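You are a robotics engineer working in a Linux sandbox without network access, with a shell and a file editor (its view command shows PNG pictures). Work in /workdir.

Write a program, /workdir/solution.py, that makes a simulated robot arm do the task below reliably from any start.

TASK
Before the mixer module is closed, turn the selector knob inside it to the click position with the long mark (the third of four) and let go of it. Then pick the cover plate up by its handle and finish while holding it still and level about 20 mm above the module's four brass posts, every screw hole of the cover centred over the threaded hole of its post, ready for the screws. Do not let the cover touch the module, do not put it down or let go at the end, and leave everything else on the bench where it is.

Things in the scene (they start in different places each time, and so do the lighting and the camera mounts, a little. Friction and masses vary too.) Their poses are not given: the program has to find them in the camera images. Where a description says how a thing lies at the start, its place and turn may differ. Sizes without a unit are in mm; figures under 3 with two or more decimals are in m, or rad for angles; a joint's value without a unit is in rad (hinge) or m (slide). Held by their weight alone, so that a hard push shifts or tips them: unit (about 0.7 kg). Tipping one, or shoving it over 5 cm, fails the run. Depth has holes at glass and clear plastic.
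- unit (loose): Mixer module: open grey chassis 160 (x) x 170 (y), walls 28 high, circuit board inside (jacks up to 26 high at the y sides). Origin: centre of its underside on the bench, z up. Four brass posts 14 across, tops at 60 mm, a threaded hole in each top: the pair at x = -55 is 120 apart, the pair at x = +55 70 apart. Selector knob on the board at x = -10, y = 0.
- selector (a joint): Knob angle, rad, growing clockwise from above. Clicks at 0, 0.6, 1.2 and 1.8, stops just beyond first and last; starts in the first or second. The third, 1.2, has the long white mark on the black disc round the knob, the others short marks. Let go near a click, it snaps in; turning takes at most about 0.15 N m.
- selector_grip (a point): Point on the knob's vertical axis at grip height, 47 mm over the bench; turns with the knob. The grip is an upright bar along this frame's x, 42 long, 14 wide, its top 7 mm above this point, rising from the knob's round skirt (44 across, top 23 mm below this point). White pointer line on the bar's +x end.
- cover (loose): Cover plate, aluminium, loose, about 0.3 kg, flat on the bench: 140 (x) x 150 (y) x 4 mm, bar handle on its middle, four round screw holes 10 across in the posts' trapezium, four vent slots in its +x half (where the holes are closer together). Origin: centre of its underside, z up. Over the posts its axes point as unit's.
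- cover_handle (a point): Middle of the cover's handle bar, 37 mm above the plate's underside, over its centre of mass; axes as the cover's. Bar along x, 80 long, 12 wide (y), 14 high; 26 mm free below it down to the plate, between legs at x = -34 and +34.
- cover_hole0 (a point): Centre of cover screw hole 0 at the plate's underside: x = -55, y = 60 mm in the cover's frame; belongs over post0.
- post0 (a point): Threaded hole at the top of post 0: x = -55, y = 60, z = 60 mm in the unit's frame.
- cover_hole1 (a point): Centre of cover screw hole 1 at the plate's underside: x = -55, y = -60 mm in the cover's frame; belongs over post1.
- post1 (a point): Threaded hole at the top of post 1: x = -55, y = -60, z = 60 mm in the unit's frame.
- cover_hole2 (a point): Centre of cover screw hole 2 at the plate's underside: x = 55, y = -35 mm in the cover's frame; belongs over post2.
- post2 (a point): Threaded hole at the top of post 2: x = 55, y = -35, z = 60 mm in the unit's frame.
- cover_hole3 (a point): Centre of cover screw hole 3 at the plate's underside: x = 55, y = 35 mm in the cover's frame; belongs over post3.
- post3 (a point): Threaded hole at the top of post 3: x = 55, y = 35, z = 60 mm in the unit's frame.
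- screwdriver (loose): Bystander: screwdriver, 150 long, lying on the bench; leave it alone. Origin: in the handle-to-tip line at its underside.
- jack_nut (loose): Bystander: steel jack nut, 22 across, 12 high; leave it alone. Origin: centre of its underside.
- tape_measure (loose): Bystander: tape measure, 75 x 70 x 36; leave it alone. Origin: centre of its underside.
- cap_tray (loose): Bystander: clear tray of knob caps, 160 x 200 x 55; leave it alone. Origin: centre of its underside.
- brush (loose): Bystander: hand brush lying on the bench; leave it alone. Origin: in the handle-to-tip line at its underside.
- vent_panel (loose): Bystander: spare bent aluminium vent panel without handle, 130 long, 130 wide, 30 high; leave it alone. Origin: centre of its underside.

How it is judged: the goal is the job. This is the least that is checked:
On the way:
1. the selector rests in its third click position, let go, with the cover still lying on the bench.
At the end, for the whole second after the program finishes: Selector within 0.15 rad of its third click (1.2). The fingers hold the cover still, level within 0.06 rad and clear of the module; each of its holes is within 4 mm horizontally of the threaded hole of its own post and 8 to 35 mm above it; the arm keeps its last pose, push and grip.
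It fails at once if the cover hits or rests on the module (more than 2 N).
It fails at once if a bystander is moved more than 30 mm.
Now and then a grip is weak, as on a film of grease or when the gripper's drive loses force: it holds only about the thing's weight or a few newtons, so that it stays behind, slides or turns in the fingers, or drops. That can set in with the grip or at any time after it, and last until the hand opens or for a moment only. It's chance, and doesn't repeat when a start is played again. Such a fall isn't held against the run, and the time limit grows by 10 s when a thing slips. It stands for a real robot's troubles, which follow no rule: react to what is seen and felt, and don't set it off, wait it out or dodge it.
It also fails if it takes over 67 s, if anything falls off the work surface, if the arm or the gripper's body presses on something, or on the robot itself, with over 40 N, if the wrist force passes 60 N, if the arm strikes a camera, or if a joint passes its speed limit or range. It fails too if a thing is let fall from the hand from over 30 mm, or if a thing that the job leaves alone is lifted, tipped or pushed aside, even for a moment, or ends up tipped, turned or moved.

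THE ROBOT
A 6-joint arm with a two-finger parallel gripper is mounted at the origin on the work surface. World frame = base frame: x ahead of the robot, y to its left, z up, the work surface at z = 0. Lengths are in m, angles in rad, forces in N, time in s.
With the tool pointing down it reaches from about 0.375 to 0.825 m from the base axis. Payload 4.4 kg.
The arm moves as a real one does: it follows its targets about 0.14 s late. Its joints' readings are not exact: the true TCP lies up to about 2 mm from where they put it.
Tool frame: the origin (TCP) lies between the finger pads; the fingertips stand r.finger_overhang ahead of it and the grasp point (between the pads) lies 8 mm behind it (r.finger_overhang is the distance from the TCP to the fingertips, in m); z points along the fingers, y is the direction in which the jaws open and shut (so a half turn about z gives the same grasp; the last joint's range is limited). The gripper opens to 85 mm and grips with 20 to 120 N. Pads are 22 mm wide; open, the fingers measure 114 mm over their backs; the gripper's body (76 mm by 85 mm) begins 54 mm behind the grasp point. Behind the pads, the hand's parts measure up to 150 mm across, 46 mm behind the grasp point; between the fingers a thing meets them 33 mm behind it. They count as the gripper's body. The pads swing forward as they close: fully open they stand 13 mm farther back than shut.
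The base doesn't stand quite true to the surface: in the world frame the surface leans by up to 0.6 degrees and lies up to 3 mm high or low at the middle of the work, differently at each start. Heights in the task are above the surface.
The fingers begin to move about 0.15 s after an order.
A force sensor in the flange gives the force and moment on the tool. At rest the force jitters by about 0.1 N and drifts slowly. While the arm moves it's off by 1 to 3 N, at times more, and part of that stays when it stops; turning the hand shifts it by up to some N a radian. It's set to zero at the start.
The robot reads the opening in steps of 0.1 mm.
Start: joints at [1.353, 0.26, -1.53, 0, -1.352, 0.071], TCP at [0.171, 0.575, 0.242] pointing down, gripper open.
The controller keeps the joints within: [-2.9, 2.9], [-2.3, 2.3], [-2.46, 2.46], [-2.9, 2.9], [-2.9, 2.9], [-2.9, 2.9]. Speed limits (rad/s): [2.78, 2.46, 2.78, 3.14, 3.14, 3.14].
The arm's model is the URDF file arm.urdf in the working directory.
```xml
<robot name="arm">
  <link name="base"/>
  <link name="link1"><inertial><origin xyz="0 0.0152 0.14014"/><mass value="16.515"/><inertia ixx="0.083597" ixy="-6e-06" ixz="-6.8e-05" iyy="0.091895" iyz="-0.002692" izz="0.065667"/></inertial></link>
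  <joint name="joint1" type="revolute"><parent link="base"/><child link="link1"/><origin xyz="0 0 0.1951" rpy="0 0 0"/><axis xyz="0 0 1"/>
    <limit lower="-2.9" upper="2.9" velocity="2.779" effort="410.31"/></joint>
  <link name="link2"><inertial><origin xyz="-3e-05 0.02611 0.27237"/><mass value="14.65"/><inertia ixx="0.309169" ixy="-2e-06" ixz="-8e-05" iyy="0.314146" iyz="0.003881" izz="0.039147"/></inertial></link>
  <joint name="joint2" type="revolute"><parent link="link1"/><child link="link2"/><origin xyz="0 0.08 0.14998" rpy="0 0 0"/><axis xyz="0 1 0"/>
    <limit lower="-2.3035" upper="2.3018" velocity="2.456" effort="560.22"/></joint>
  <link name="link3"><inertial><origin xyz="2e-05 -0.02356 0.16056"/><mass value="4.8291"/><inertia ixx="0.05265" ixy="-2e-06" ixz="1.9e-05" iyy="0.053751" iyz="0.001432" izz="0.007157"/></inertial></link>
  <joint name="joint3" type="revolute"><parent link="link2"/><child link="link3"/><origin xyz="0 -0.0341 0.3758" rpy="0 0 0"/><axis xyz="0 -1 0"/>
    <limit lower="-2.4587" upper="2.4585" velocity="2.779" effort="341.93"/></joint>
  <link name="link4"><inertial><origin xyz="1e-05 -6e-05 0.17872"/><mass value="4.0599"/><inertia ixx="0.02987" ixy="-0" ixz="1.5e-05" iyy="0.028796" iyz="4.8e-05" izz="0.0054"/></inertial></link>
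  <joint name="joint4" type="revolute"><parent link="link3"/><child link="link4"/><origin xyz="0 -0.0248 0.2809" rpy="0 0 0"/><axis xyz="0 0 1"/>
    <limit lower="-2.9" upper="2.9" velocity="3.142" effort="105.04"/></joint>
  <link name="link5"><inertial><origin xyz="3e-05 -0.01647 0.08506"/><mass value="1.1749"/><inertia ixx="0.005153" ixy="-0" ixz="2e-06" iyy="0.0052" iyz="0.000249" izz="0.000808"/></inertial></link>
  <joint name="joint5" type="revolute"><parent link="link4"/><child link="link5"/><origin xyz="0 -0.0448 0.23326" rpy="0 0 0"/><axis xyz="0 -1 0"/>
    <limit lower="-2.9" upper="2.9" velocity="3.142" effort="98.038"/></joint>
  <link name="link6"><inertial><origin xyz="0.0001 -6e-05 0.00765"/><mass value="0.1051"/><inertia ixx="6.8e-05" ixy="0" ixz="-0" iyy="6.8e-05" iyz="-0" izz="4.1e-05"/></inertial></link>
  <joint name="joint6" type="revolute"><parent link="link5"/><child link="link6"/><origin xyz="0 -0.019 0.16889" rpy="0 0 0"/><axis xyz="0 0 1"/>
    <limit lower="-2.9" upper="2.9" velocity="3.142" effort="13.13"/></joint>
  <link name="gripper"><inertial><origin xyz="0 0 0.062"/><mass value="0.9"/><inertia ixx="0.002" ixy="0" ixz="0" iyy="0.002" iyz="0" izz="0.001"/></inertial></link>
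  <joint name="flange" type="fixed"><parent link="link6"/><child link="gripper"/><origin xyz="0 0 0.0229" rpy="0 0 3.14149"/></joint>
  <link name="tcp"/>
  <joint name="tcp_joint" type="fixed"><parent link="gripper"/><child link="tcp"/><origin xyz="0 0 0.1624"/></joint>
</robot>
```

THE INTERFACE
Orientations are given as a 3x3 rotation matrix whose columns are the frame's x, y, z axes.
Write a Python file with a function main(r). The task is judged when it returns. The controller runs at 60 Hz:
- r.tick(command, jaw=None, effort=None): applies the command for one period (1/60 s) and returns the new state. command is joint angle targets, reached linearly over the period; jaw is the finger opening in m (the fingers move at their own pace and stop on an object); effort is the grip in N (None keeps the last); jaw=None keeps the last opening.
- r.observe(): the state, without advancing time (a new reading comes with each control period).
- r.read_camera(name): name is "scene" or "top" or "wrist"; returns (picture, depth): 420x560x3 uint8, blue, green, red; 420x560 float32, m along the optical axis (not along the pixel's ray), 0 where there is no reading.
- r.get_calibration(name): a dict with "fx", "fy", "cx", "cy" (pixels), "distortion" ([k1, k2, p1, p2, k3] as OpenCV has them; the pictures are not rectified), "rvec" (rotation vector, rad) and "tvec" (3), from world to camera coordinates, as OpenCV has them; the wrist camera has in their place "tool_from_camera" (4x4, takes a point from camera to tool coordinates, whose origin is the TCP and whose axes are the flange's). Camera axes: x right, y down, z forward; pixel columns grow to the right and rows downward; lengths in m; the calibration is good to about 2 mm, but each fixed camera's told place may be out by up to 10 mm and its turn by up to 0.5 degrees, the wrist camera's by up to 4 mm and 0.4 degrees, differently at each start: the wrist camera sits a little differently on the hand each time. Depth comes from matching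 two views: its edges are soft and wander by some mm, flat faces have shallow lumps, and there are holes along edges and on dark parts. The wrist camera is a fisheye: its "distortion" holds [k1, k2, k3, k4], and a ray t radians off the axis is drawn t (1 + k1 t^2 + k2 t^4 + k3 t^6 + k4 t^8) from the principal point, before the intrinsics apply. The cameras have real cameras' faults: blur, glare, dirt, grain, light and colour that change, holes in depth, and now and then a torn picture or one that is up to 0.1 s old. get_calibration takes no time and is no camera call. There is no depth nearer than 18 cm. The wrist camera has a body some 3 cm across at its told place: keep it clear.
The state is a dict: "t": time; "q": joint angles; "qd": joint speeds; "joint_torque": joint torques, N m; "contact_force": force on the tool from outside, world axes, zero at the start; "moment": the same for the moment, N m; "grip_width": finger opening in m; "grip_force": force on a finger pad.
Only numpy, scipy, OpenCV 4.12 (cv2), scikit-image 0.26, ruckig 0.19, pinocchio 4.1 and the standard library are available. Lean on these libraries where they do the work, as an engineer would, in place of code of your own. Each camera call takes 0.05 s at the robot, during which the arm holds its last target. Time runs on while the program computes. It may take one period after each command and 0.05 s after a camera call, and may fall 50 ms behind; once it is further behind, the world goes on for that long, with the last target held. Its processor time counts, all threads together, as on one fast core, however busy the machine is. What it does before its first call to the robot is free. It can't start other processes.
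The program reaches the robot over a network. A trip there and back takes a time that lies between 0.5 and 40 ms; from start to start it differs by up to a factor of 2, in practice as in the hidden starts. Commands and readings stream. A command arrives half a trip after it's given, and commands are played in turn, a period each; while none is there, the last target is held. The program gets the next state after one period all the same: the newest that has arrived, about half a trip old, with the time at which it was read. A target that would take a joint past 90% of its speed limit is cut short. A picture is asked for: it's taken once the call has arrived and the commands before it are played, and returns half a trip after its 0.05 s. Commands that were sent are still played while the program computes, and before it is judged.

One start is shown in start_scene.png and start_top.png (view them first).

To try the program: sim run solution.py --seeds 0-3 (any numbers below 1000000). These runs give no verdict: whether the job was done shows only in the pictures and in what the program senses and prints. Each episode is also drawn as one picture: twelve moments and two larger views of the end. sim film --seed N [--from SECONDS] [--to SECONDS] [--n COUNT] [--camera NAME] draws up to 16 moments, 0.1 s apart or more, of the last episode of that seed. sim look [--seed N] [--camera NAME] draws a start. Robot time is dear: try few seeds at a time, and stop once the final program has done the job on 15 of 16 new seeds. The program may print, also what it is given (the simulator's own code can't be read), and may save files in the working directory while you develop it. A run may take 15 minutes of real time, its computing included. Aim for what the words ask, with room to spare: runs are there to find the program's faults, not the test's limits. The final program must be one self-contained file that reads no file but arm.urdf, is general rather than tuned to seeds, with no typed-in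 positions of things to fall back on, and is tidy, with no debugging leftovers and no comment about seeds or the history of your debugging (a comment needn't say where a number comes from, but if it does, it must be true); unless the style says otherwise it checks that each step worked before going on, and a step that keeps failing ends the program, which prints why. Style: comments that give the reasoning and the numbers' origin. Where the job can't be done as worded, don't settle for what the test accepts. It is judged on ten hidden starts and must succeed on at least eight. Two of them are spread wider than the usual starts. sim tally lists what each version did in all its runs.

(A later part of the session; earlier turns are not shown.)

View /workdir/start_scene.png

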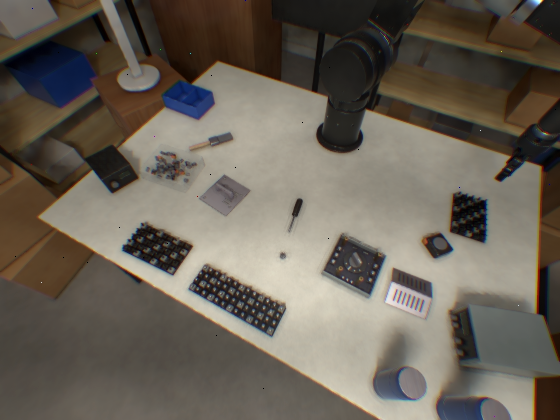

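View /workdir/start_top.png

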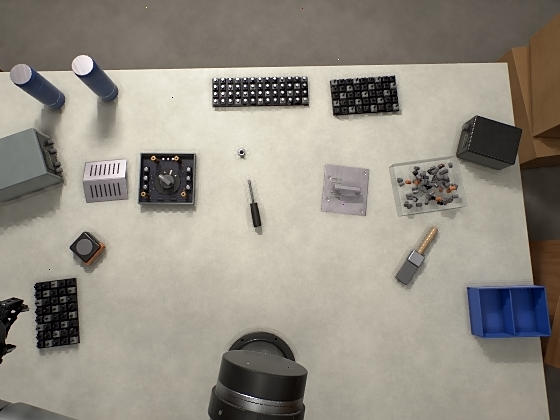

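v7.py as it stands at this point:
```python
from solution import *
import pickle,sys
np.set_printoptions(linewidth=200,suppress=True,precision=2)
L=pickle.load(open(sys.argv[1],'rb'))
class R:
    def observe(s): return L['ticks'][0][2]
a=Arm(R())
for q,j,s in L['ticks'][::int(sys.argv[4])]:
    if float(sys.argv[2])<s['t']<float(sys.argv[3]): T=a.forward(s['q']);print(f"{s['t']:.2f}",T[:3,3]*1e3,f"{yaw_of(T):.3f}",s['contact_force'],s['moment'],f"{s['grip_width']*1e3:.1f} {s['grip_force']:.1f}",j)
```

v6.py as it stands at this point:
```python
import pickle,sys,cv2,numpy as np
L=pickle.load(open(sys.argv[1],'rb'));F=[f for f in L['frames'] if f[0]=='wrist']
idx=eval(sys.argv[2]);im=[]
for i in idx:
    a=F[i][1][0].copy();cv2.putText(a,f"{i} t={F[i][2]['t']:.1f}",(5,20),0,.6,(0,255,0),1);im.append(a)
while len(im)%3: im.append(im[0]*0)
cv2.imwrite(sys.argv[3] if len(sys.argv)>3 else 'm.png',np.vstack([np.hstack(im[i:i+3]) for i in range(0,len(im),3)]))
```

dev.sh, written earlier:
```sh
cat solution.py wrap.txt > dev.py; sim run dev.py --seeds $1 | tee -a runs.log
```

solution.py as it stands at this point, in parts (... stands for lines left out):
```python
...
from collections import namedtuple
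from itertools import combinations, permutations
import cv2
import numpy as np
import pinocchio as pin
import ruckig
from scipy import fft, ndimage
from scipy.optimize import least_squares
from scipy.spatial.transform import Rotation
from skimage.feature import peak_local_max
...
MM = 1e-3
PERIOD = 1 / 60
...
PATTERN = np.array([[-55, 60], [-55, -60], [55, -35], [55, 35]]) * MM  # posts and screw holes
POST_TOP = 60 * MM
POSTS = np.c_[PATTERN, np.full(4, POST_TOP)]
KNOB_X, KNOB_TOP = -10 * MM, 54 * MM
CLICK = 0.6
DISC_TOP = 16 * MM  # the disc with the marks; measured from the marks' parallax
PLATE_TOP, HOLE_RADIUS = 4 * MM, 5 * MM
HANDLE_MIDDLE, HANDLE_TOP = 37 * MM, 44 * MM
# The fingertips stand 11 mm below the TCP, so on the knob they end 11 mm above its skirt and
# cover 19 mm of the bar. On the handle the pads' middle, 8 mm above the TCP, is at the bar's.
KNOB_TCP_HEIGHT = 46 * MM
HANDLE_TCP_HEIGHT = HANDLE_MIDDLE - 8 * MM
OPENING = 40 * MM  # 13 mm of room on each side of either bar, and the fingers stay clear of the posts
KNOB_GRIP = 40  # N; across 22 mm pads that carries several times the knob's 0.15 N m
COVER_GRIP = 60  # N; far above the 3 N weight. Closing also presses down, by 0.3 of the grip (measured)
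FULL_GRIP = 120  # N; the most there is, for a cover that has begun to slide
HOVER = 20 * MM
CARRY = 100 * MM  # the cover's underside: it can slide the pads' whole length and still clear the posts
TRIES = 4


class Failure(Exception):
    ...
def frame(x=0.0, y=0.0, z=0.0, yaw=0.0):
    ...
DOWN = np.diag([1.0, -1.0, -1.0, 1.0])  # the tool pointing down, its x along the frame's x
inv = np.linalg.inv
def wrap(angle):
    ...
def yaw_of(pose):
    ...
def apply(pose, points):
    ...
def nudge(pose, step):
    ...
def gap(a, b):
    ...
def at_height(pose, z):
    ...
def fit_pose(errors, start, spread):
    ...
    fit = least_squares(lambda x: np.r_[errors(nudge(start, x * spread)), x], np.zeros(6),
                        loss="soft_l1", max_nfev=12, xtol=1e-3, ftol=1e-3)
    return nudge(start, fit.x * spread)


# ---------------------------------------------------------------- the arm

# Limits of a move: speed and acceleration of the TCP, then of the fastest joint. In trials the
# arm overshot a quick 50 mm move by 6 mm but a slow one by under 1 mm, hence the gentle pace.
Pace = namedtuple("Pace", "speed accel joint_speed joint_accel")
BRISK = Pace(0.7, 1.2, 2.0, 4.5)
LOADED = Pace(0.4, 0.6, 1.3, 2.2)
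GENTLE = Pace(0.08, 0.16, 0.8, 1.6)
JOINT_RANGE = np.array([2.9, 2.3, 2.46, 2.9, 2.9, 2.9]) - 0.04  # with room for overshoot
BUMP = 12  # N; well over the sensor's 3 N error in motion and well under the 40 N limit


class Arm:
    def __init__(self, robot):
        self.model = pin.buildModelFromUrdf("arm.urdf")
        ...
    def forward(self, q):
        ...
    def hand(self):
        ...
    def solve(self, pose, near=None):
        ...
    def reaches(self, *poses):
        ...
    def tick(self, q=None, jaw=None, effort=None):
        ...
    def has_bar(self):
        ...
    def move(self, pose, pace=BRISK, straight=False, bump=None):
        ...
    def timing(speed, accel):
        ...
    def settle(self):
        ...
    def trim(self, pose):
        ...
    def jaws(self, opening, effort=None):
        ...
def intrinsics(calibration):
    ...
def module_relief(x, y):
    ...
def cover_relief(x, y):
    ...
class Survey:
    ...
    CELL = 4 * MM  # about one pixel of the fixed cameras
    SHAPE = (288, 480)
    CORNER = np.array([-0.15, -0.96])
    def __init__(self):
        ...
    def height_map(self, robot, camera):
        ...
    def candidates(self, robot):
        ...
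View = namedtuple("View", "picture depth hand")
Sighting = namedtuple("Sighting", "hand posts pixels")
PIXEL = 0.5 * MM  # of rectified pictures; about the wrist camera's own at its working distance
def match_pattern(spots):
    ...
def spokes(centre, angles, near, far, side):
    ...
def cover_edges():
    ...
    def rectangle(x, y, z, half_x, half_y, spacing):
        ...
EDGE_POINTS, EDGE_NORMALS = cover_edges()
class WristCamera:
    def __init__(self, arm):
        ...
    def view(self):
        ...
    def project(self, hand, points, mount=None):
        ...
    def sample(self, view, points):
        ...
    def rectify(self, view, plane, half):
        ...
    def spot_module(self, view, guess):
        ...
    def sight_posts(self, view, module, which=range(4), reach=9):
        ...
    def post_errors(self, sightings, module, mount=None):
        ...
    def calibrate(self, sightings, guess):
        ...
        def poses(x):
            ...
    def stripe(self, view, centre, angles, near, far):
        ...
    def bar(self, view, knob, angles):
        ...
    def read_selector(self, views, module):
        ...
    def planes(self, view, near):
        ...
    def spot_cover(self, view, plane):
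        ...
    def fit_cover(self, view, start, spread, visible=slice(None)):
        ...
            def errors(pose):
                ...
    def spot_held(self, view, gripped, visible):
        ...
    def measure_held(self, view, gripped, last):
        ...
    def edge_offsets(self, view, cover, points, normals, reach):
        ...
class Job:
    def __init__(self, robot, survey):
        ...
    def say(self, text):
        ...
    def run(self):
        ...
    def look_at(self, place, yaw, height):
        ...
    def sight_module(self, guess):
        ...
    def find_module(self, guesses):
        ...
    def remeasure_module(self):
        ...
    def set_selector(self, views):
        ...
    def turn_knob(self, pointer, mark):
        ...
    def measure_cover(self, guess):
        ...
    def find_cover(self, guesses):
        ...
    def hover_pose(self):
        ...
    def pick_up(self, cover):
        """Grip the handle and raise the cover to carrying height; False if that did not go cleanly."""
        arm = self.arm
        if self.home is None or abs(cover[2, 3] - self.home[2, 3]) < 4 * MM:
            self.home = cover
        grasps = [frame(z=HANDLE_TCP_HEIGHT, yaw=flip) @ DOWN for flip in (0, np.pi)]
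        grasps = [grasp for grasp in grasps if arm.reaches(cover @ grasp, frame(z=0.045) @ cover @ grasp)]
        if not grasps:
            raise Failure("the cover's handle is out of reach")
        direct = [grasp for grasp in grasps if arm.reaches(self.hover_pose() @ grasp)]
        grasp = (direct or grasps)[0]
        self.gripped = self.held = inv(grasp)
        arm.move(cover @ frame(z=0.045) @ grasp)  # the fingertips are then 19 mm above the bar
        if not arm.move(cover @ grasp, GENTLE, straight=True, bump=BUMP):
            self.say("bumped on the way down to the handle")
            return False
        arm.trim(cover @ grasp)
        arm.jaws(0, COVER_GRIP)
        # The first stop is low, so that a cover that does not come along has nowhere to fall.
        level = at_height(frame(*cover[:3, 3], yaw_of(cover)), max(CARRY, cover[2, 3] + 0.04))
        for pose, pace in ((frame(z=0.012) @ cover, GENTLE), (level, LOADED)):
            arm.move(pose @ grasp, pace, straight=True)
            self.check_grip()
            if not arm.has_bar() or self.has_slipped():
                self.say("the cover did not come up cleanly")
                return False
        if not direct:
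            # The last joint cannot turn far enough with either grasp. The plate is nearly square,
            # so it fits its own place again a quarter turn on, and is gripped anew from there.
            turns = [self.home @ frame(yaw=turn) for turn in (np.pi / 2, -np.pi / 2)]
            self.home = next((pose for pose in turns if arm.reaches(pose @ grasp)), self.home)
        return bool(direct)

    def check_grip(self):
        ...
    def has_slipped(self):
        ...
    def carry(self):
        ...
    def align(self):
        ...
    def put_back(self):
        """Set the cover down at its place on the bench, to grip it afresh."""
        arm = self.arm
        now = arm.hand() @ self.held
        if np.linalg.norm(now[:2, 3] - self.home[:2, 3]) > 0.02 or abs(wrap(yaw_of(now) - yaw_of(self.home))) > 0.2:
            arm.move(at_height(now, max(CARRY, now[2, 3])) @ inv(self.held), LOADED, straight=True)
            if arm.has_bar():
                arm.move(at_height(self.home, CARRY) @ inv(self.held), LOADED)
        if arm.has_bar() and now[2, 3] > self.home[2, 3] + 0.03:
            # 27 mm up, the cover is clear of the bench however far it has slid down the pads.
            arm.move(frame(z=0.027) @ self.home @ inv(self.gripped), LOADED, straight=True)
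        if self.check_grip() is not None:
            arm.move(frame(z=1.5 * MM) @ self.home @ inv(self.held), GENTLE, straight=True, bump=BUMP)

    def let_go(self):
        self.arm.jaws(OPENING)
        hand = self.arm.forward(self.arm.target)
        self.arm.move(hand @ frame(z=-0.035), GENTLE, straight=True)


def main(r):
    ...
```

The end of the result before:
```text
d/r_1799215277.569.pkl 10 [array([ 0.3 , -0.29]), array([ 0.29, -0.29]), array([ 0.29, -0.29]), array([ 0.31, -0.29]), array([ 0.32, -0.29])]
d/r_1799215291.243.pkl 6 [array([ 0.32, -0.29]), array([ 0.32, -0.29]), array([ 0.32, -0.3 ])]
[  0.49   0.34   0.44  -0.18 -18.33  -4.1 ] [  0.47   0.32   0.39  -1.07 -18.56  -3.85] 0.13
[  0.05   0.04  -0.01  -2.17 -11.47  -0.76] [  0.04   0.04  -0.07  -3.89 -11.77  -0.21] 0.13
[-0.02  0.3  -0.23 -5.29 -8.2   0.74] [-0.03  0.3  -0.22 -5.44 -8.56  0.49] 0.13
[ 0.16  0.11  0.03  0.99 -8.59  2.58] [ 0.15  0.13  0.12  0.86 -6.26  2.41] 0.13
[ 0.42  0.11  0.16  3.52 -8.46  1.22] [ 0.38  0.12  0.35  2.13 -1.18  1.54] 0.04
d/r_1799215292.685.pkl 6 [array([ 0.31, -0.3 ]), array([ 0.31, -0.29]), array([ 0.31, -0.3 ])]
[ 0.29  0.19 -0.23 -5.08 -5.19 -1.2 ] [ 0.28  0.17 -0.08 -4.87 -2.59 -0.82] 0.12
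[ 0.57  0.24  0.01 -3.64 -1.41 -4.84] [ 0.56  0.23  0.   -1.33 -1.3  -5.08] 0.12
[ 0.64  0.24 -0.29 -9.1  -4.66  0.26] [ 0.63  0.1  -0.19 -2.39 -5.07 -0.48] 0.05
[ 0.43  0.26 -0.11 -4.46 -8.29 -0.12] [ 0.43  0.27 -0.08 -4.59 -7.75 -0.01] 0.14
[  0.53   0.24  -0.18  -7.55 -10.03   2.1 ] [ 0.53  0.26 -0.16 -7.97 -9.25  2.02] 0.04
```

```bash
cd /workdir; python3 - <<'E'
s=open('solution.py').read()
a="""        if not arm.move(cover @ grasp, GENTLE, straight=True, bump=BUMP):
            self.say("bumped on the way down to the handle")"""
s=s.replace(a,"        arm.last_held_at = arm.target\n"+a)
open('solution.py','w').write(s)
E
sh dev.sh 0 ; sh dev.sh 10-16
```

```text
seed 0: ran (27.51 s, 0.41 s of it while the program computed)
  peaks (forces smoothed over 0.04 s; joint_speed as a share of its limit): {'wrist_N': 15.5, 'joint_speed': 0.63}
  printed:
      6.0 s  module at [0.5104 0.3052 0.0038], posts fit to 0.11 px
      6.0 s  selector reads 0.61 rad
     13.7 s  selector reads 1.20 rad
     15.9 s  cover at [ 0.5952 -0.1084  0.0016], 90% of its edges seen
     20.5 s  held [ 1.4  0.2 27.7 -0.5  1.   1.9] 58 N 0.0110 [ 5.5 -8.5 -2.7]
     22.1 s  held [  1.3   0.4  28.8  -0.5 -19.5   2.2] 58 N 0.0110 [ 5.7 -8.3 -2. ]
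     24.3 s  held [  1.4   0.3  28.    2.5 -11.    1.1] 58 N 0.0110 [ 5.8 -5.4 -2.5]
     24.3 s  the far posts put the module 0.1 mm from before
     26.0 s  held [ 1.5  0.3 27.9  2.1 -9.1  2.1] 58 N 0.0110 [ 4.9 -5.  -2.2]
     26.2 s  held [ 1.6  0.3 27.8  3.9 -8.   1.1] 58 N 0.0110 [ 4.9 -5.  -2.1]
     26.2 s  done: holes within 0.3 mm of their posts, 20.5 to 20.9 mm above them
    LOG d/r_1799215529.010.pkl
seed 0 drawn, picture: /workdir/pics/film_13_0.png
1 run
seed 10: ran (27.28 s, 0.3 s of it while the program computed)
  peaks (forces smoothed over 0.04 s; joint_speed as a share of its limit): {'wrist_N': 17.54, 'joint_speed': 0.63}
  printed:
      6.5 s  module at [5.217e-01 1.616e-01 2.000e-04], posts fit to 0.07 px
      6.5 s  selector reads 0.61 rad
     14.1 s  selector reads 1.20 rad
     15.9 s  cover at [ 0.4694 -0.2235 -0.0022], 91% of its edges seen
     20.2 s  held [-0.2 -0.2 28.5 -1.1  0.5  1. ] 58 N 0.0110 [ 0.9  1.5 -3.8]
     21.7 s  held [-0.5 -0.2 28.6 -0.1  0.   0.9] 58 N 0.0110 [ 1.3  1.4 -3.3]
     23.9 s  held [-0.4  0.1 28.1  5.9 10.5  2.2] 58 N 0.0110 [ 1.6  1.4 -3.4]
     23.9 s  the far posts put the module 0.1 mm from before
     25.8 s  held [-0.1  0.1 28.3  5.9  1.3  3.1] 58 N 0.0110 [ 0.9  1.5 -3.5]
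     26.0 s  held [-0.2  0.1 28.2  5.8  7.6  3.7] 58 N 0.0110 [ 0.7  1.6 -3.4]
     26.0 s  done: holes within 0.4 mm of their posts, 20.1 to 20.5 mm above them
    LOG d/r_1799215580.880.pkl
seed 11: ran (28.38 s, 0.27 s of it while the program computed)
  peaks (forces smoothed over 0.04 s; joint_speed as a share of its limit): {'wrist_N': 22.8, 'joint_speed': 0.63}
  printed:
      6.2 s  module at [ 0.5672  0.062  -0.0022], posts fit to 0.08 px
      6.2 s  selector reads -0.01 rad
     15.1 s  selector reads 1.20 rad
     17.3 s  cover at [ 0.5596 -0.28   -0.0011], 85% of its edges seen
     21.4 s  held [ 0.2 -0.8 29.4 -4.  -3.8 -8.6] 58 N 0.0108 [-1.5  2.2 -3.1]
     23.1 s  held [ -0.   -0.7  29.3 -10.3  -4.8  -1. ] 58 N 0.0108 [-1.3  1.8 -2.5]
     25.1 s  held [  0.1  -0.7  29.3 -11.6  -7.8  -3.7] 58 N 0.0108 [-1.3  1.5 -3.2]
     25.1 s  the far posts put the module 0.4 mm from before
     26.8 s  held [  0.3  -0.8  29.1 -11.4  -4.1  -4. ] 58 N 0.0108 [-2.1  1.9 -2.8]
     27.0 s  held [  0.3  -0.7  29.2 -11.6  -3.9  -4.3] 58 N 0.0108 [-2.   1.8 -2.9]
     27.0 s  done: holes within 0.4 mm of their posts, 20.4 to 20.8 mm above them
    LOG d/r_1799215585.516.pkl
seed 12: ran (28.32 s, 0.46 s of it while the program computed)
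  peaks (forces smoothed over 0.04 s; joint_speed as a share of its limit): {'wrist_N': 19.29, 'joint_speed': 0.63}
  printed:
      6.5 s  module at [0.5376 0.1478 0.0016], posts fit to 0.12 px
      6.5 s  selector reads -0.00 rad
     14.7 s  selector reads 1.21 rad
     16.6 s  cover at [ 0.453  -0.2901  0.0021], 86% of its edges seen
     21.1 s  held [-0.3 -0.3 27.8 -8.8  8.8 -6.4] 58 N 0.0109 [-0.3  0.8 -3.7]
     22.7 s  held [-0.5 -0.4 27.8 -8.6  9.9 -6.9] 58 N 0.0109 [-0.1  0.8 -3.4]
     25.1 s  held [-0.4 -0.1 28.4 -0.8 -2.4 -3.1] 58 N 0.0109 [ 0.4  1.4 -3.4]
     25.1 s  the far posts put the module 0.2 mm from before
     26.8 s  held [-0.2 -0.1 28.3 -0.3 -2.5 -3.6] 58 N 0.0109 [-0.   1.2 -3.1]
     27.0 s  held [-0.2 -0.1 28.3 -0.3 -1.  -3.5] 58 N 0.0109 [-0.1  1.3 -3.3]
     27.0 s  done: holes within 0.3 mm of their posts, 20.5 to 20.6 mm above them
    LOG d/r_1799215580.144.pkl
seed 13: stopped at 28.07 s: the force at the wrist passed 60 N (28.07 s, 0.17 s of it while the program computed)
  peaks (forces smoothed over 0.04 s; joint_speed as a share of its limit): {'wrist_N': 65.33, 'joint_speed': 0.63}
  printed:
      6.9 s  module at [ 0.5308 -0.1466  0.001 ], posts fit to 0.06 px
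      6.9 s  selector reads -0.01 rad
     15.2 s  selector reads 1.19 rad
     17.1 s  cover at [5.908e-01 2.332e-01 4.000e-04], 80% of its edges seen
     21.7 s  held [ 0.4 -0.7 27.2  7.9  3.9 -3. ] 58 N 0.0109 [ 1.   1.8 -3.4]
     23.3 s  held [ 0.7 -0.5 27.1  9.8 -0.7  3.2] 58 N 0.0109 [ 1.   1.7 -3.4]
     27.2 s  held [ 0.6 -0.6 27.3 13.5  1.   3.1] 58 N 0.0109 [ 1.  -2.1 -3.5]
    LOG d/r_1799215581.976.pkl
seed 14: ran (28.33 s, 0.15 s of it while the program computed)
  peaks (forces smoothed over 0.04 s; joint_speed as a share of its limit): {'wrist_N': 17.1, 'joint_speed': 0.63}
  printed:
      6.8 s  module at [ 0.6144 -0.1886  0.0011], posts fit to 0.08 px
      6.8 s  selector reads 0.01 rad
     15.1 s  selector reads 1.20 rad
     16.9 s  cover at [ 0.5246  0.2276 -0.0016], 75% of its edges seen
     21.3 s  held [-0.5 -0.  28.7 -6.2 -5.4 -3.6] 58 N 0.0109 [-0.1  0.1 -3.3]
     22.9 s  held [ -0.4  -0.1  28.7 -13.8   0.4   0.8] 58 N 0.0109 [ 0.4  0.2 -3.1]
     25.1 s  held [-0.6  0.  29.3 -4.1 -2.2 -1.1] 58 N 0.0109 [-0.1  1.1 -3.2]
     25.1 s  the far posts put the module 0.1 mm from before
     26.8 s  held [-0.5 -0.  29.2 -4.9 -3.2 -1.3] 58 N 0.0109 [-0.4  0.4 -3.2]
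     27.0 s  held [-0.5 -0.  29.2 -5.1 -2.7 -1.3] 58 N 0.0109 [-0.3  0.3 -3.2]
     27.0 s  done: holes within 0.0 mm of their posts, 20.1 to 20.2 mm above them
    LOG d/r_1799215629.807.pkl
seed 15: ran (28.96 s, 0.21 s of it while the program computed)
  peaks (forces smoothed over 0.04 s; joint_speed as a share of its limit): {'wrist_N': 18.77, 'joint_speed': 0.63}
  printed:
      6.6 s  module at [ 6.020e-01 -1.197e-01 -3.000e-04], posts fit to 0.08 px
      6.6 s  selector reads 0.60 rad
     14.3 s  selector reads 1.20 rad
     16.0 s  cover at [0.5273 0.1928 0.0007], 75% of its edges seen
     21.1 s  held [-0.2 -0.  28.1 -2.1 10.9  1.4] 58 N 0.0108 [-3.3 -1.3 -3.1]
     22.7 s  held [-0.7 -0.  28.  -2.5 16.7  0.6] 58 N 0.0108 [-2.8 -1.  -2.3]
     25.8 s  held [-0.4 -0.1 28.6 -5.3  0.9 -2. ] 58 N 0.0108 [ 0.9 -2.  -2.6]
     25.8 s  the far posts put the module 0.2 mm from before
     27.5 s  held [-0.4 -0.  28.6 -6.1 -1.1 -1.4] 58 N 0.0108 [ 0.7 -2.4 -2.4]
     27.7 s  held [-0.4 -0.1 28.6 -6.6 -1.4 -1.5] 58 N 0.0108 [ 0.8 -2.5 -2.4]
     27.7 s  done: holes within 0.0 mm of their posts, 19.8 to 20.2 mm above them
    LOG d/r_1799215632.464.pkl
seed 16: ran (29.67 s, 0.13 s of it while the program computed)
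  peaks (forces smoothed over 0.04 s; joint_speed as a share of its limit): {'wrist_N': 18.56, 'joint_speed': 0.63}
  printed:
      6.6 s  module at [ 0.4354 -0.2791  0.004 ], posts fit to 0.12 px
      6.6 s  selector reads -0.00 rad
     14.8 s  selector reads 1.20 rad
     16.8 s  cover at [0.4828 0.2445 0.0005], 82% of its edges seen
     21.7 s  held [ 0.3 -0.  28.5 -7.5  5.7  1.6] 58 N 0.0109 [-1.4  6.5 -3.4]
     23.3 s  held [ 0.2 -0.2 28.9 -7.2 -0.9 -0.8] 58 N 0.0109 [-1.4  6.7 -3. ]
     26.5 s  held [ 0.3 -0.1 28.7 -3.9 -5.7 -0.8] 58 N 0.0109 [-3.3  2.6 -3.4]
     26.5 s  the far posts put the module 0.2 mm from before
     28.1 s  held [ 0.4 -0.1 28.8 -3.2 -6.6 -1.8] 58 N 0.0109 [-3.8  2.6 -3.4]
     28.3 s  held [ 0.4 -0.2 28.8 -4.6 -8.  -1.9] 58 N 0.0109 [-3.8  2.7 -3.1]
     28.3 s  done: holes within 0.3 mm of their posts, 20.1 to 20.6 mm above them
    LOG d/r_1799215631.653.pkl
seed 10 drawn, picture: /workdir/pics/film_20_10.png
seed 11 drawn, picture: /workdir/pics/film_20_11.png
seed 12 drawn, picture: /workdir/pics/film_20_12.png
seed 13 drawn, picture: /workdir/pics/film_20_13.png
seed 14 drawn, picture: /workdir/pics/film_20_14.png
seed 15 drawn, picture: /workdir/pics/film_20_15.png
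seed 16 drawn, picture: /workdir/pics/film_20_16.png
7 run
```

```bash
cd /workdir; python3 v7.py d/r_1799215581.976.pkl 26.5 29 2; python3 v6.py d/r_1799215581.976.pkl 'range(-6,0)'; sim film --seed 13 --from 26.5 --to 28.1 --n 12
```

View /workdir/m.png

View /workdir/pics/film_20_13.png

```text
26.52 [588.91 231.93  53.38] 2.254 [ 1.27 -2.05 -3.02] [-0.02 -0.02 -0.01] 10.9 58.4 None
26.56 [589.28 232.11  53.39] 2.254 [ 1.4  -2.36 -2.96] [-0.01 -0.03 -0.02] 10.9 58.4 None
26.59 [589.52 232.23  53.4 ] 2.254 [ 1.37 -2.16 -2.95] [ 0.   -0.05 -0.03] 10.9 58.4 None
26.62 [589.64 232.28  53.39] 2.254 [ 0.91 -2.48 -3.08] [-0.01 -0.03 -0.03] 10.9 58.4 None
26.66 [589.73 232.32  53.39] 2.254 [ 0.81 -2.36 -3.02] [-0.02 -0.02 -0.03] 10.9 58.4 None
26.69 [589.81 232.35  53.41] 2.254 [ 0.91 -2.28 -3.24] [-0.01 -0.02 -0.02] 10.9 58.4 None
26.73 [589.9  232.39  53.53] 2.254 [ 0.83 -2.37 -3.24] [-0.02 -0.01 -0.02] 10.9 58.4 None
26.76 [590.02 232.45  53.77] 2.254 [ 0.76 -2.37 -2.99] [-0.01 -0.02 -0.02] 10.9 58.4 None
26.79 [590.18 232.53  54.09] 2.254 [ 0.72 -2.52 -3.15] [-0.02 -0.02 -0.03] 10.9 58.4 None
26.82 [590.36 232.62  54.51] 2.254 [ 1.02 -2.24 -3.49] [-0.02 -0.02 -0.03] 10.9 58.4 None
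26.86 [590.56 232.7   54.96] 2.254 [ 0.34 -2.03 -3.53] [-0.01 -0.02 -0.03] 10.9 58.4 None
26.89 [590.75 232.79  55.4 ] 2.254 [ 0.93 -2.22 -3.37] [-0.02  0.01 -0.01] 10.9 58.4 None
26.93 [590.94 232.88  55.83] 2.254 [ 0.87 -2.17 -3.22] [-0.01 -0.   -0.02] 10.9 58.4 None
26.96 [591.1  232.95  56.21] 2.254 [ 1.05 -2.12 -3.29] [-0.01 -0.01 -0.02] 10.9 58.4 None
26.99 [591.22 233.    56.5 ] 2.254 [ 1.03 -2.36 -3.33] [-0.01 -0.01 -0.02] 10.9 58.4 None
27.02 [591.31 233.05  56.72] 2.254 [ 0.93 -2.2  -3.29] [ 0.   -0.01 -0.02] 10.9 58.4 None
27.06 [591.37 233.08  56.85] 2.254 [ 0.85 -2.18 -3.27] [-0.   -0.02 -0.02] 10.9 58.4 None
27.09 [591.39 233.09  56.91] 2.254 [ 0.99 -2.18 -3.4 ] [-0.02 -0.01 -0.02] 10.9 58.4 None
27.12 [591.4  233.08  56.93] 2.254 [ 0.83 -2.24 -3.56] [-0.01 -0.   -0.02] 10.9 58.4 None
27.16 [591.39 233.09  56.92] 2.254 [ 0.94 -1.99 -3.5 ] [-0.01 -0.01 -0.03] 10.9 58.4 None
27.24 [591.39 233.09  56.92] 2.254 [ 1.03 -2.1  -3.39] [-0.01 -0.   -0.01] 10.9 58.4 None
27.27 [591.4  233.09  56.93] 2.254 [ 0.94 -2.19 -3.36] [-0.01 -0.01 -0.02] 10.9 58.4 None
27.31 [591.4  233.09  56.92] 2.254 [ 0.97 -2.12 -3.35] [-0.01 -0.   -0.01] 10.9 58.4 None
27.34 [591.4  233.09  56.92] 2.254 [ 0.97 -2.16 -3.32] [-0.02 -0.   -0.03] 10.9 58.4 None
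27.38 [591.39 233.09  56.93] 2.254 [ 1.07 -2.24 -3.41] [-0.01 -0.01 -0.02] 10.9 58.4 None
27.41 [591.39 233.09  56.92] 2.254 [ 0.92 -2.1  -3.4 ] [-0.02 -0.01 -0.03] 10.9 58.4 None
27.44 [591.39 233.09  56.92] 2.254 [ 0.95 -2.38 -3.16] [-0.02 -0.   -0.02] 10.9 58.4 None
27.48 [591.41 233.1   56.93] 2.254 [ 0.14 -2.55 -3.22] [-0.07  0.09 -0.01] 10.9 58.4 None
27.51 [591.78 233.26  56.92] 2.254 [ 1.15 -2.28 -3.09] [-0.02 -0.01 -0.02] 10.9 58.4 None
27.54 [592.13 233.43  56.91] 2.254 [ 1.16 -2.38 -3.28] [-0.01 -0.01 -0.02] 10.9 58.4 None
27.57 [592.42 233.56  56.92] 2.254 [ 0.86 -2.74 -3.04] [-0.01 -0.01 -0.01] 10.9 58.4 None
27.61 [592.62 233.65  56.72] 2.254 [ 0.93 -2.25 -2.79] [-0.02 -0.01 -0.02] 10.9 58.4 None
27.64 [592.76 233.72  56.17] 2.254 [ 1.03 -2.16 -2.55] [-0.01 -0.02 -0.01] 10.9 58.4 None
27.68 [592.75 233.71  55.11] 2.254 [ 1.23 -2.5  -2.72] [-0.01 -0.03 -0.03] 10.9 58.4 None
27.71 [592.57 233.62  53.52] 2.254 [ 1.41 -2.44 -2.68] [-0.01 -0.03 -0.01] 10.9 58.4 None
27.74 [592.2  233.45  51.43] 2.254 [ 1.27 -2.12 -2.78] [-0.01 -0.03 -0.  ] 10.9 58.4 None
27.77 [591.67 233.2   48.89] 2.253 [ 1.28 -1.93 -3.12] [-0.02 -0.02 -0.01] 10.9 58.4 None
27.81 [590.98 232.87  45.98] 2.252 [ 1.51 -2.11 -2.48] [-0.02 -0.02 -0.01] 10.9 58.4 None
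27.84 [590.19 232.49  42.86] 2.252 [ 1.56 -2.43 -2.92] [-0.01 -0.03 -0.02] 10.9 58.4 None
27.88 [589.34 232.09  39.66] 2.251 [ 1.17 -2.18 -2.7 ] [-0.01 -0.03 -0.01] 10.9 58.4 None
27.91 [588.48 231.68  36.49] 2.250 [ 1.61 -1.53 -3.04] [-0.03 -0.03 -0.  ] 10.9 58.4 None
27.94 [587.65 231.29  33.51] 2.250 [ 1.3  -1.96 -3.65] [-0.01 -0.03 -0.01] 10.9 58.4 None
27.98 [586.98 230.98  30.91] 2.249 [ 1.24 -2.57 -3.5 ] [-0.03  0.   -0.01] 10.9 58.4 None
28.01 [586.73 230.86  28.9 ] 2.248 [ 0.6  -2.31 -0.51] [ 0.1  -0.17 -0.03] 10.9 58.9 None
28.04 [587.14 230.99  28.13] 2.248 [-11.2   -6.13  73.95] [-0.7   2.25  0.01] 11.0 68.9 None
picture: /workdir/pics/part_0_13.png
```

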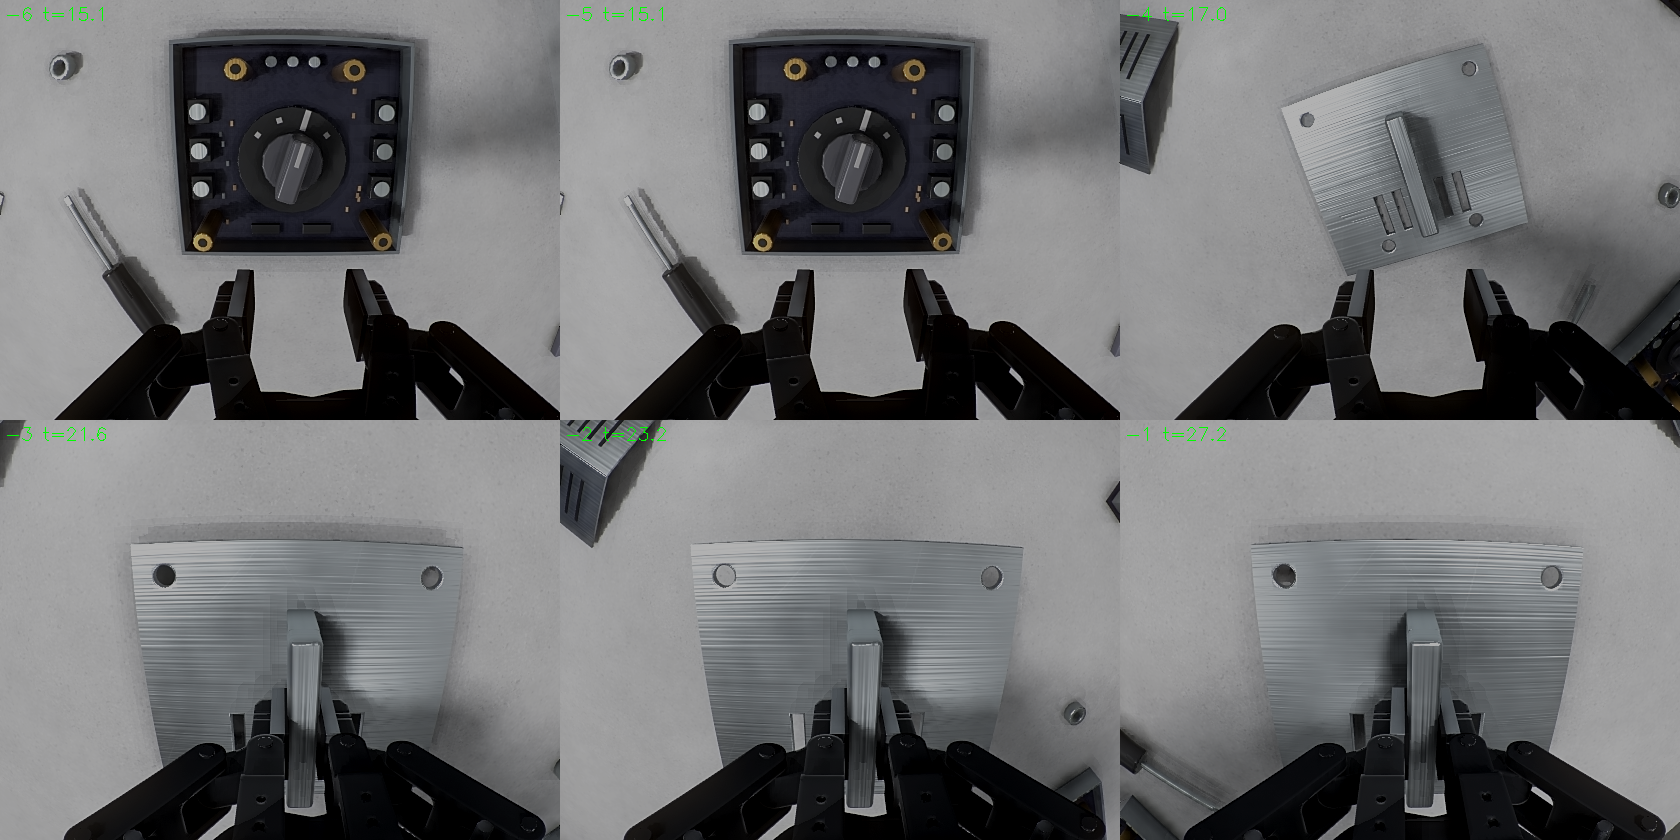

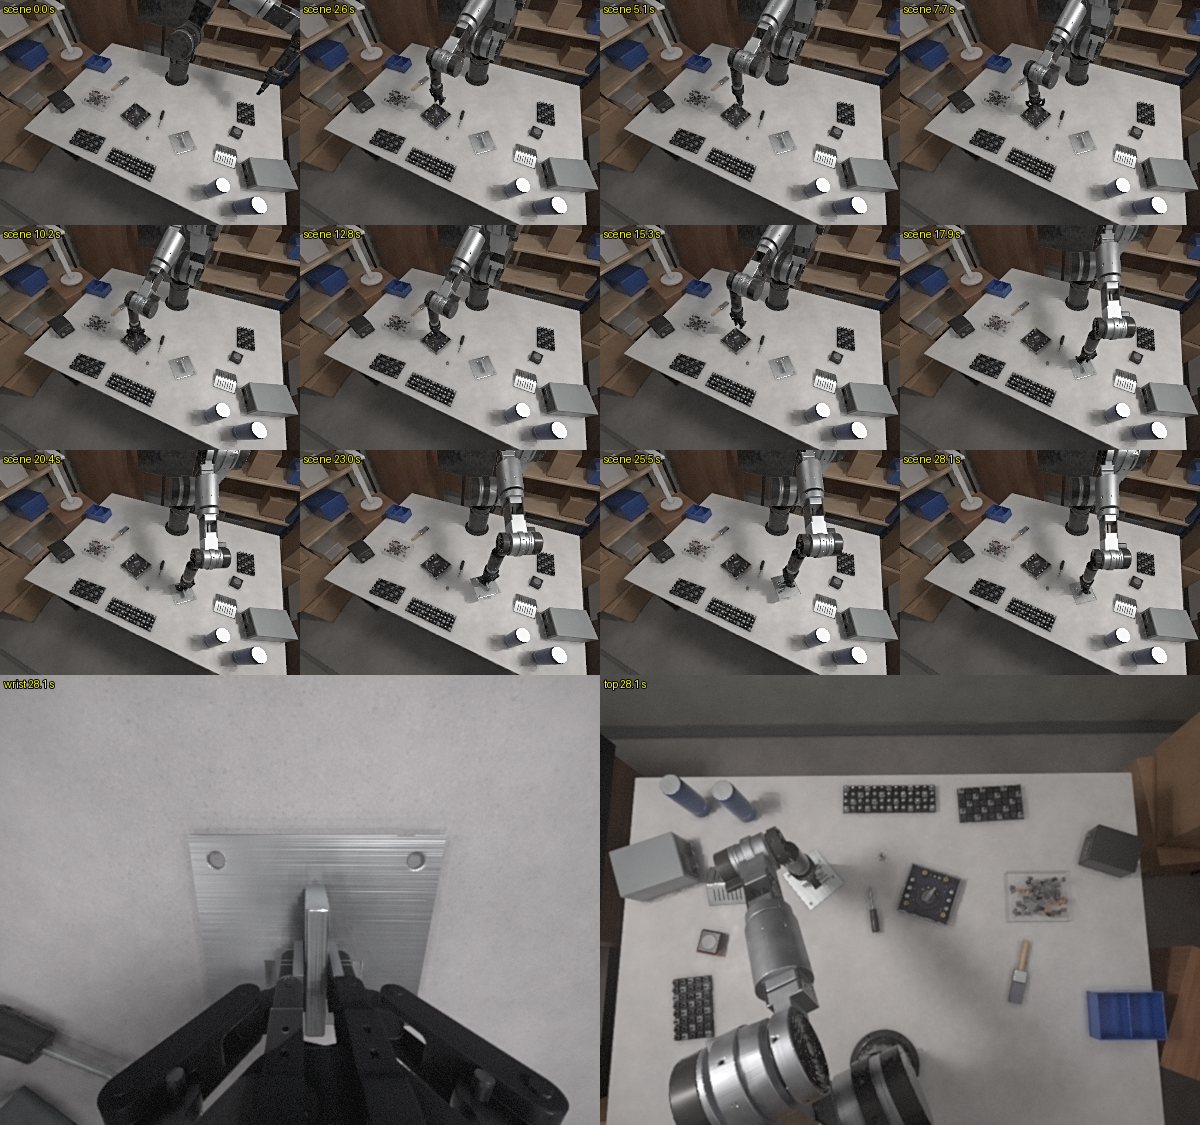

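```bash
cd /workdir; python3 - <<'E'
s=open('solution.py').read()
def rep(a,b):
    global s
    assert s.count(a)==1,a
    s=s.replace(a,b)
def between(a,b,new):
    global s
    i=s.index(a);j=s.index(b,i);s=s[:i]+new+s[j:]
between("# Limits of a move","Pace =","""# Limits of a move: speed and acceleration of the TCP, then of the fastest joint. The arm was
# measured to overshoot quick moves by about 6 mm and short gentle ones by about 3 mm, and it is
# stiff, so only a creep may end near contact.
""")
rep("JOINT_RANGE =","CREEP = Pace(0.006, 0.02, 0.1, 0.3)\nJOINT_RANGE =")
rep("FULL_GRIP =","LIGHT_GRIP = 20  # N; the least there is, so that a cover that meets the bench can give way\nFULL_GRIP =")
between("        if arm.has_bar() and now[2, 3] >","    def let_go",'''        if arm.has_bar() and now[2, 3] > self.home[2, 3] + 0.025:
            arm.move(frame(z=0.025) @ self.home @ inv(self.held), LOADED, straight=True)
        if self.check_grip() is not None:
            arm.move(frame(z=9 * MM) @ self.home @ inv(self.held), GENTLE, straight=True)
            arm.tick(effort=LIGHT_GRIP)
            arm.settle()
            # The last 3 mm allow for the errors in height and tilt; a touch ends the creep sooner.
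            arm.move(frame(z=3 * MM) @ self.home @ inv(self.held), CREEP, straight=True, bump=5)

''')
open('solution.py','w').write(s)
E
sh dev.sh 13 ; sh dev.sh 17-24 | grep -v "held\|posts fit"
```

```text
seed 13: ran (45.77 s, 0.7 s of it while the program computed)
  peaks (forces smoothed over 0.04 s; joint_speed as a share of its limit): {'wrist_N': 16.49, 'joint_speed': 0.63}
  printed:
      7.2 s  module at [ 0.5309 -0.1467  0.0011], posts fit to 0.08 px
      7.2 s  selector reads -0.00 rad
     15.4 s  selector reads 1.19 rad
     17.4 s  cover at [5.909e-01 2.332e-01 4.000e-04], 81% of its edges seen
     22.0 s  held [ 0.5 -0.6 27.2  8.7  2.8 -2.8] 58 N 0.0109 [ 1.1  1.6 -3.3]
     23.6 s  held [ 0.7 -0.4 27.1  9.9 -2.1  3.5] 58 N 0.0109 [ 1.1  1.6 -3. ]
     27.5 s  held [ 0.6 -0.5 27.4 13.2  1.3  2.7] 58 N 0.0109 [ 1.3 -2.3 -3.5]
     34.3 s  cover at [0.5902 0.2345 0.0006], 88% of its edges seen
     38.8 s  held [ 0.3 -0.1 28.5  1.3 -0.4  3.9] 58 N 0.0109 [ 5.2  1.5 -3.6]
     40.4 s  held [ 0.  -0.  28.8  2.3 -8.2  3. ] 58 N 0.0109 [ 5.2  1.6 -3.2]
     42.5 s  held [ 0.3 -0.3 28.6 -2.  -9.3  0.3] 58 N 0.0109 [ 3.8  2.7 -3.4]
     42.5 s  the far posts put the module 0.1 mm from before
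     44.2 s  held [ 0.4 -0.3 28.6 -2.9 -9.3  1.5] 58 N 0.0109 [ 3.4  2.6 -3.4]
     44.4 s  held [ 0.4 -0.3 28.6 -2.7 -9.2  1.5] 58 N 0.0109 [ 3.3  2.4 -3.3]
     44.4 s  done: holes within 0.4 mm of their posts, 20.5 to 20.6 mm above them
    LOG d/r_1799215743.783.pkl
seed 13 drawn, picture: /workdir/pics/film_21_13.png
1 run
seed 17: ran (28.47 s, 0.33 s of it while the program computed)
  peaks (forces smoothed over 0.04 s; joint_speed as a share of its limit): {'wrist_N': 18.6, 'joint_speed': 0.63}
  printed:
      7.0 s  selector reads 0.60 rad
     14.7 s  selector reads 1.19 rad
     16.8 s  cover at [0.4844 0.2291 0.0045], 74% of its edges seen
     25.3 s  the far posts put the module 0.1 mm from before
     27.1 s  done: holes within 0.2 mm of their posts, 20.3 to 20.6 mm above them
    LOG d/r_1799215795.231.pkl
seed 18: ran (29.67 s, 0.42 s of it while the program computed)
  peaks (forces smoothed over 0.04 s; joint_speed as a share of its limit): {'wrist_N': 17.54, 'joint_speed': 0.63}
  printed:
      6.7 s  selector reads -0.02 rad
     15.7 s  selector reads 1.19 rad
     17.7 s  cover at [0.4378 0.29   0.0016], 77% of its edges seen
     26.4 s  the far posts put the module 0.1 mm from before
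     28.3 s  done: holes within 0.4 mm of their posts, 20.1 to 20.5 mm above them
    LOG d/r_1799215795.283.pkl
seed 19: ran (39.51 s, 0.54 s of it while the program computed)
  peaks (forces smoothed over 0.04 s; joint_speed as a share of its limit): {'wrist_N': 16.87, 'joint_speed': 0.63}
  printed:
      6.9 s  selector reads -0.00 rad
     15.2 s  selector reads 1.21 rad
     17.1 s  cover at [0.5779 0.0748 0.0012], 86% of its edges seen
     22.0 s  the cover did not come up cleanly
     26.8 s  cover at [0.5778 0.0745 0.0011], 87% of its edges seen
     36.2 s  the far posts put the module 0.5 mm from before
     38.1 s  done: holes within 0.1 mm of their posts, 19.2 to 20.2 mm above them
    LOG d/r_1799215823.451.pkl
seed 20: ran (29.17 s, 0.62 s of it while the program computed)
  peaks (forces smoothed over 0.04 s; joint_speed as a share of its limit): {'wrist_N': 16.82, 'joint_speed': 0.63}
  printed:
      6.5 s  selector reads 0.61 rad
     14.8 s  selector reads 1.21 rad
     17.3 s  cover at [ 0.5674 -0.3147  0.0031], 85% of its edges seen
     25.9 s  the far posts put the module 0.2 mm from before
     27.8 s  done: holes within 0.4 mm of their posts, 20.4 to 20.8 mm above them
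    LOG d/r_1799215791.274.pkl
seed 21: ran (28.41 s, 0.16 s of it while the program computed)
  peaks (forces smoothed over 0.04 s; joint_speed as a share of its limit): {'wrist_N': 18.53, 'joint_speed': 0.63}
  printed:
      6.2 s  selector reads -0.00 rad
     15.0 s  selector reads 1.19 rad
     17.1 s  cover at [ 0.4931 -0.2169  0.0025], 80% of its edges seen
     25.2 s  the far posts put the module 0.0 mm from before
     27.1 s  done: holes within 0.2 mm of their posts, 20.1 to 20.2 mm above them
    LOG d/r_1799215840.166.pkl
seed 22: ran (43.28 s, 0.56 s of it while the program computed)
  peaks (forces smoothed over 0.04 s; joint_speed as a share of its limit): {'wrist_N': 16.6, 'joint_speed': 0.63}
  printed:
      6.5 s  selector reads 0.01 rad
     14.8 s  selector reads 1.20 rad
     17.1 s  cover at [ 0.5664  0.221  -0.0036], 75% of its edges seen
     23.4 s  the cover did not come up cleanly
     30.7 s  cover at [ 0.5665  0.2213 -0.0036], 74% of its edges seen
     40.1 s  the far posts put the module 0.5 mm from before
     41.9 s  done: holes within 0.4 mm of their posts, 19.4 to 20.1 mm above them
    LOG d/r_1799215864.693.pkl
seed 23: ran (29.02 s, 0.33 s of it while the program computed)
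  peaks (forces smoothed over 0.04 s; joint_speed as a share of its limit): {'wrist_N': 28.82, 'joint_speed': 0.63}
  printed:
      6.2 s  selector reads 0.01 rad
     14.4 s  selector reads 1.20 rad
     16.7 s  cover at [ 0.5231 -0.3074  0.0045], 82% of its edges seen
     25.8 s  the far posts put the module 0.4 mm from before
     27.7 s  done: holes within 0.3 mm of their posts, 20.0 to 20.7 mm above them
    LOG d/r_1799215844.975.pkl
seed 24: ran (45.13 s, 0.57 s of it while the program computed)
  peaks (forces smoothed over 0.04 s; joint_speed as a share of its limit): {'wrist_N': 16.97, 'joint_speed': 0.63}
  printed:
      6.7 s  selector reads 0.61 rad
     14.4 s  selector reads 1.19 rad
     16.5 s  cover at [ 0.4592 -0.249  -0.0046], 81% of its edges seen
     32.5 s  cover at [ 0.4589 -0.2471 -0.0045], 71% of its edges seen
     42.0 s  the far posts put the module 0.1 mm from before
     43.8 s  done: holes within 0.1 mm of their posts, 20.1 to 20.4 mm above them
    LOG d/r_1799215891.516.pkl
seed 17 drawn, picture: /workdir/pics/film_29_17.png
seed 18 drawn, picture: /workdir/pics/film_29_18.png
seed 19 drawn, picture: /workdir/pics/film_29_19.png
seed 20 drawn, picture: /workdir/pics/film_29_20.png
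seed 21 drawn, picture: /workdir/pics/film_29_21.png
seed 22 drawn, picture: /workdir/pics/film_29_22.png
seed 23 drawn, picture: /workdir/pics/film_29_23.png
seed 24 drawn, picture: /workdir/pics/film_29_24.png
8 run
```

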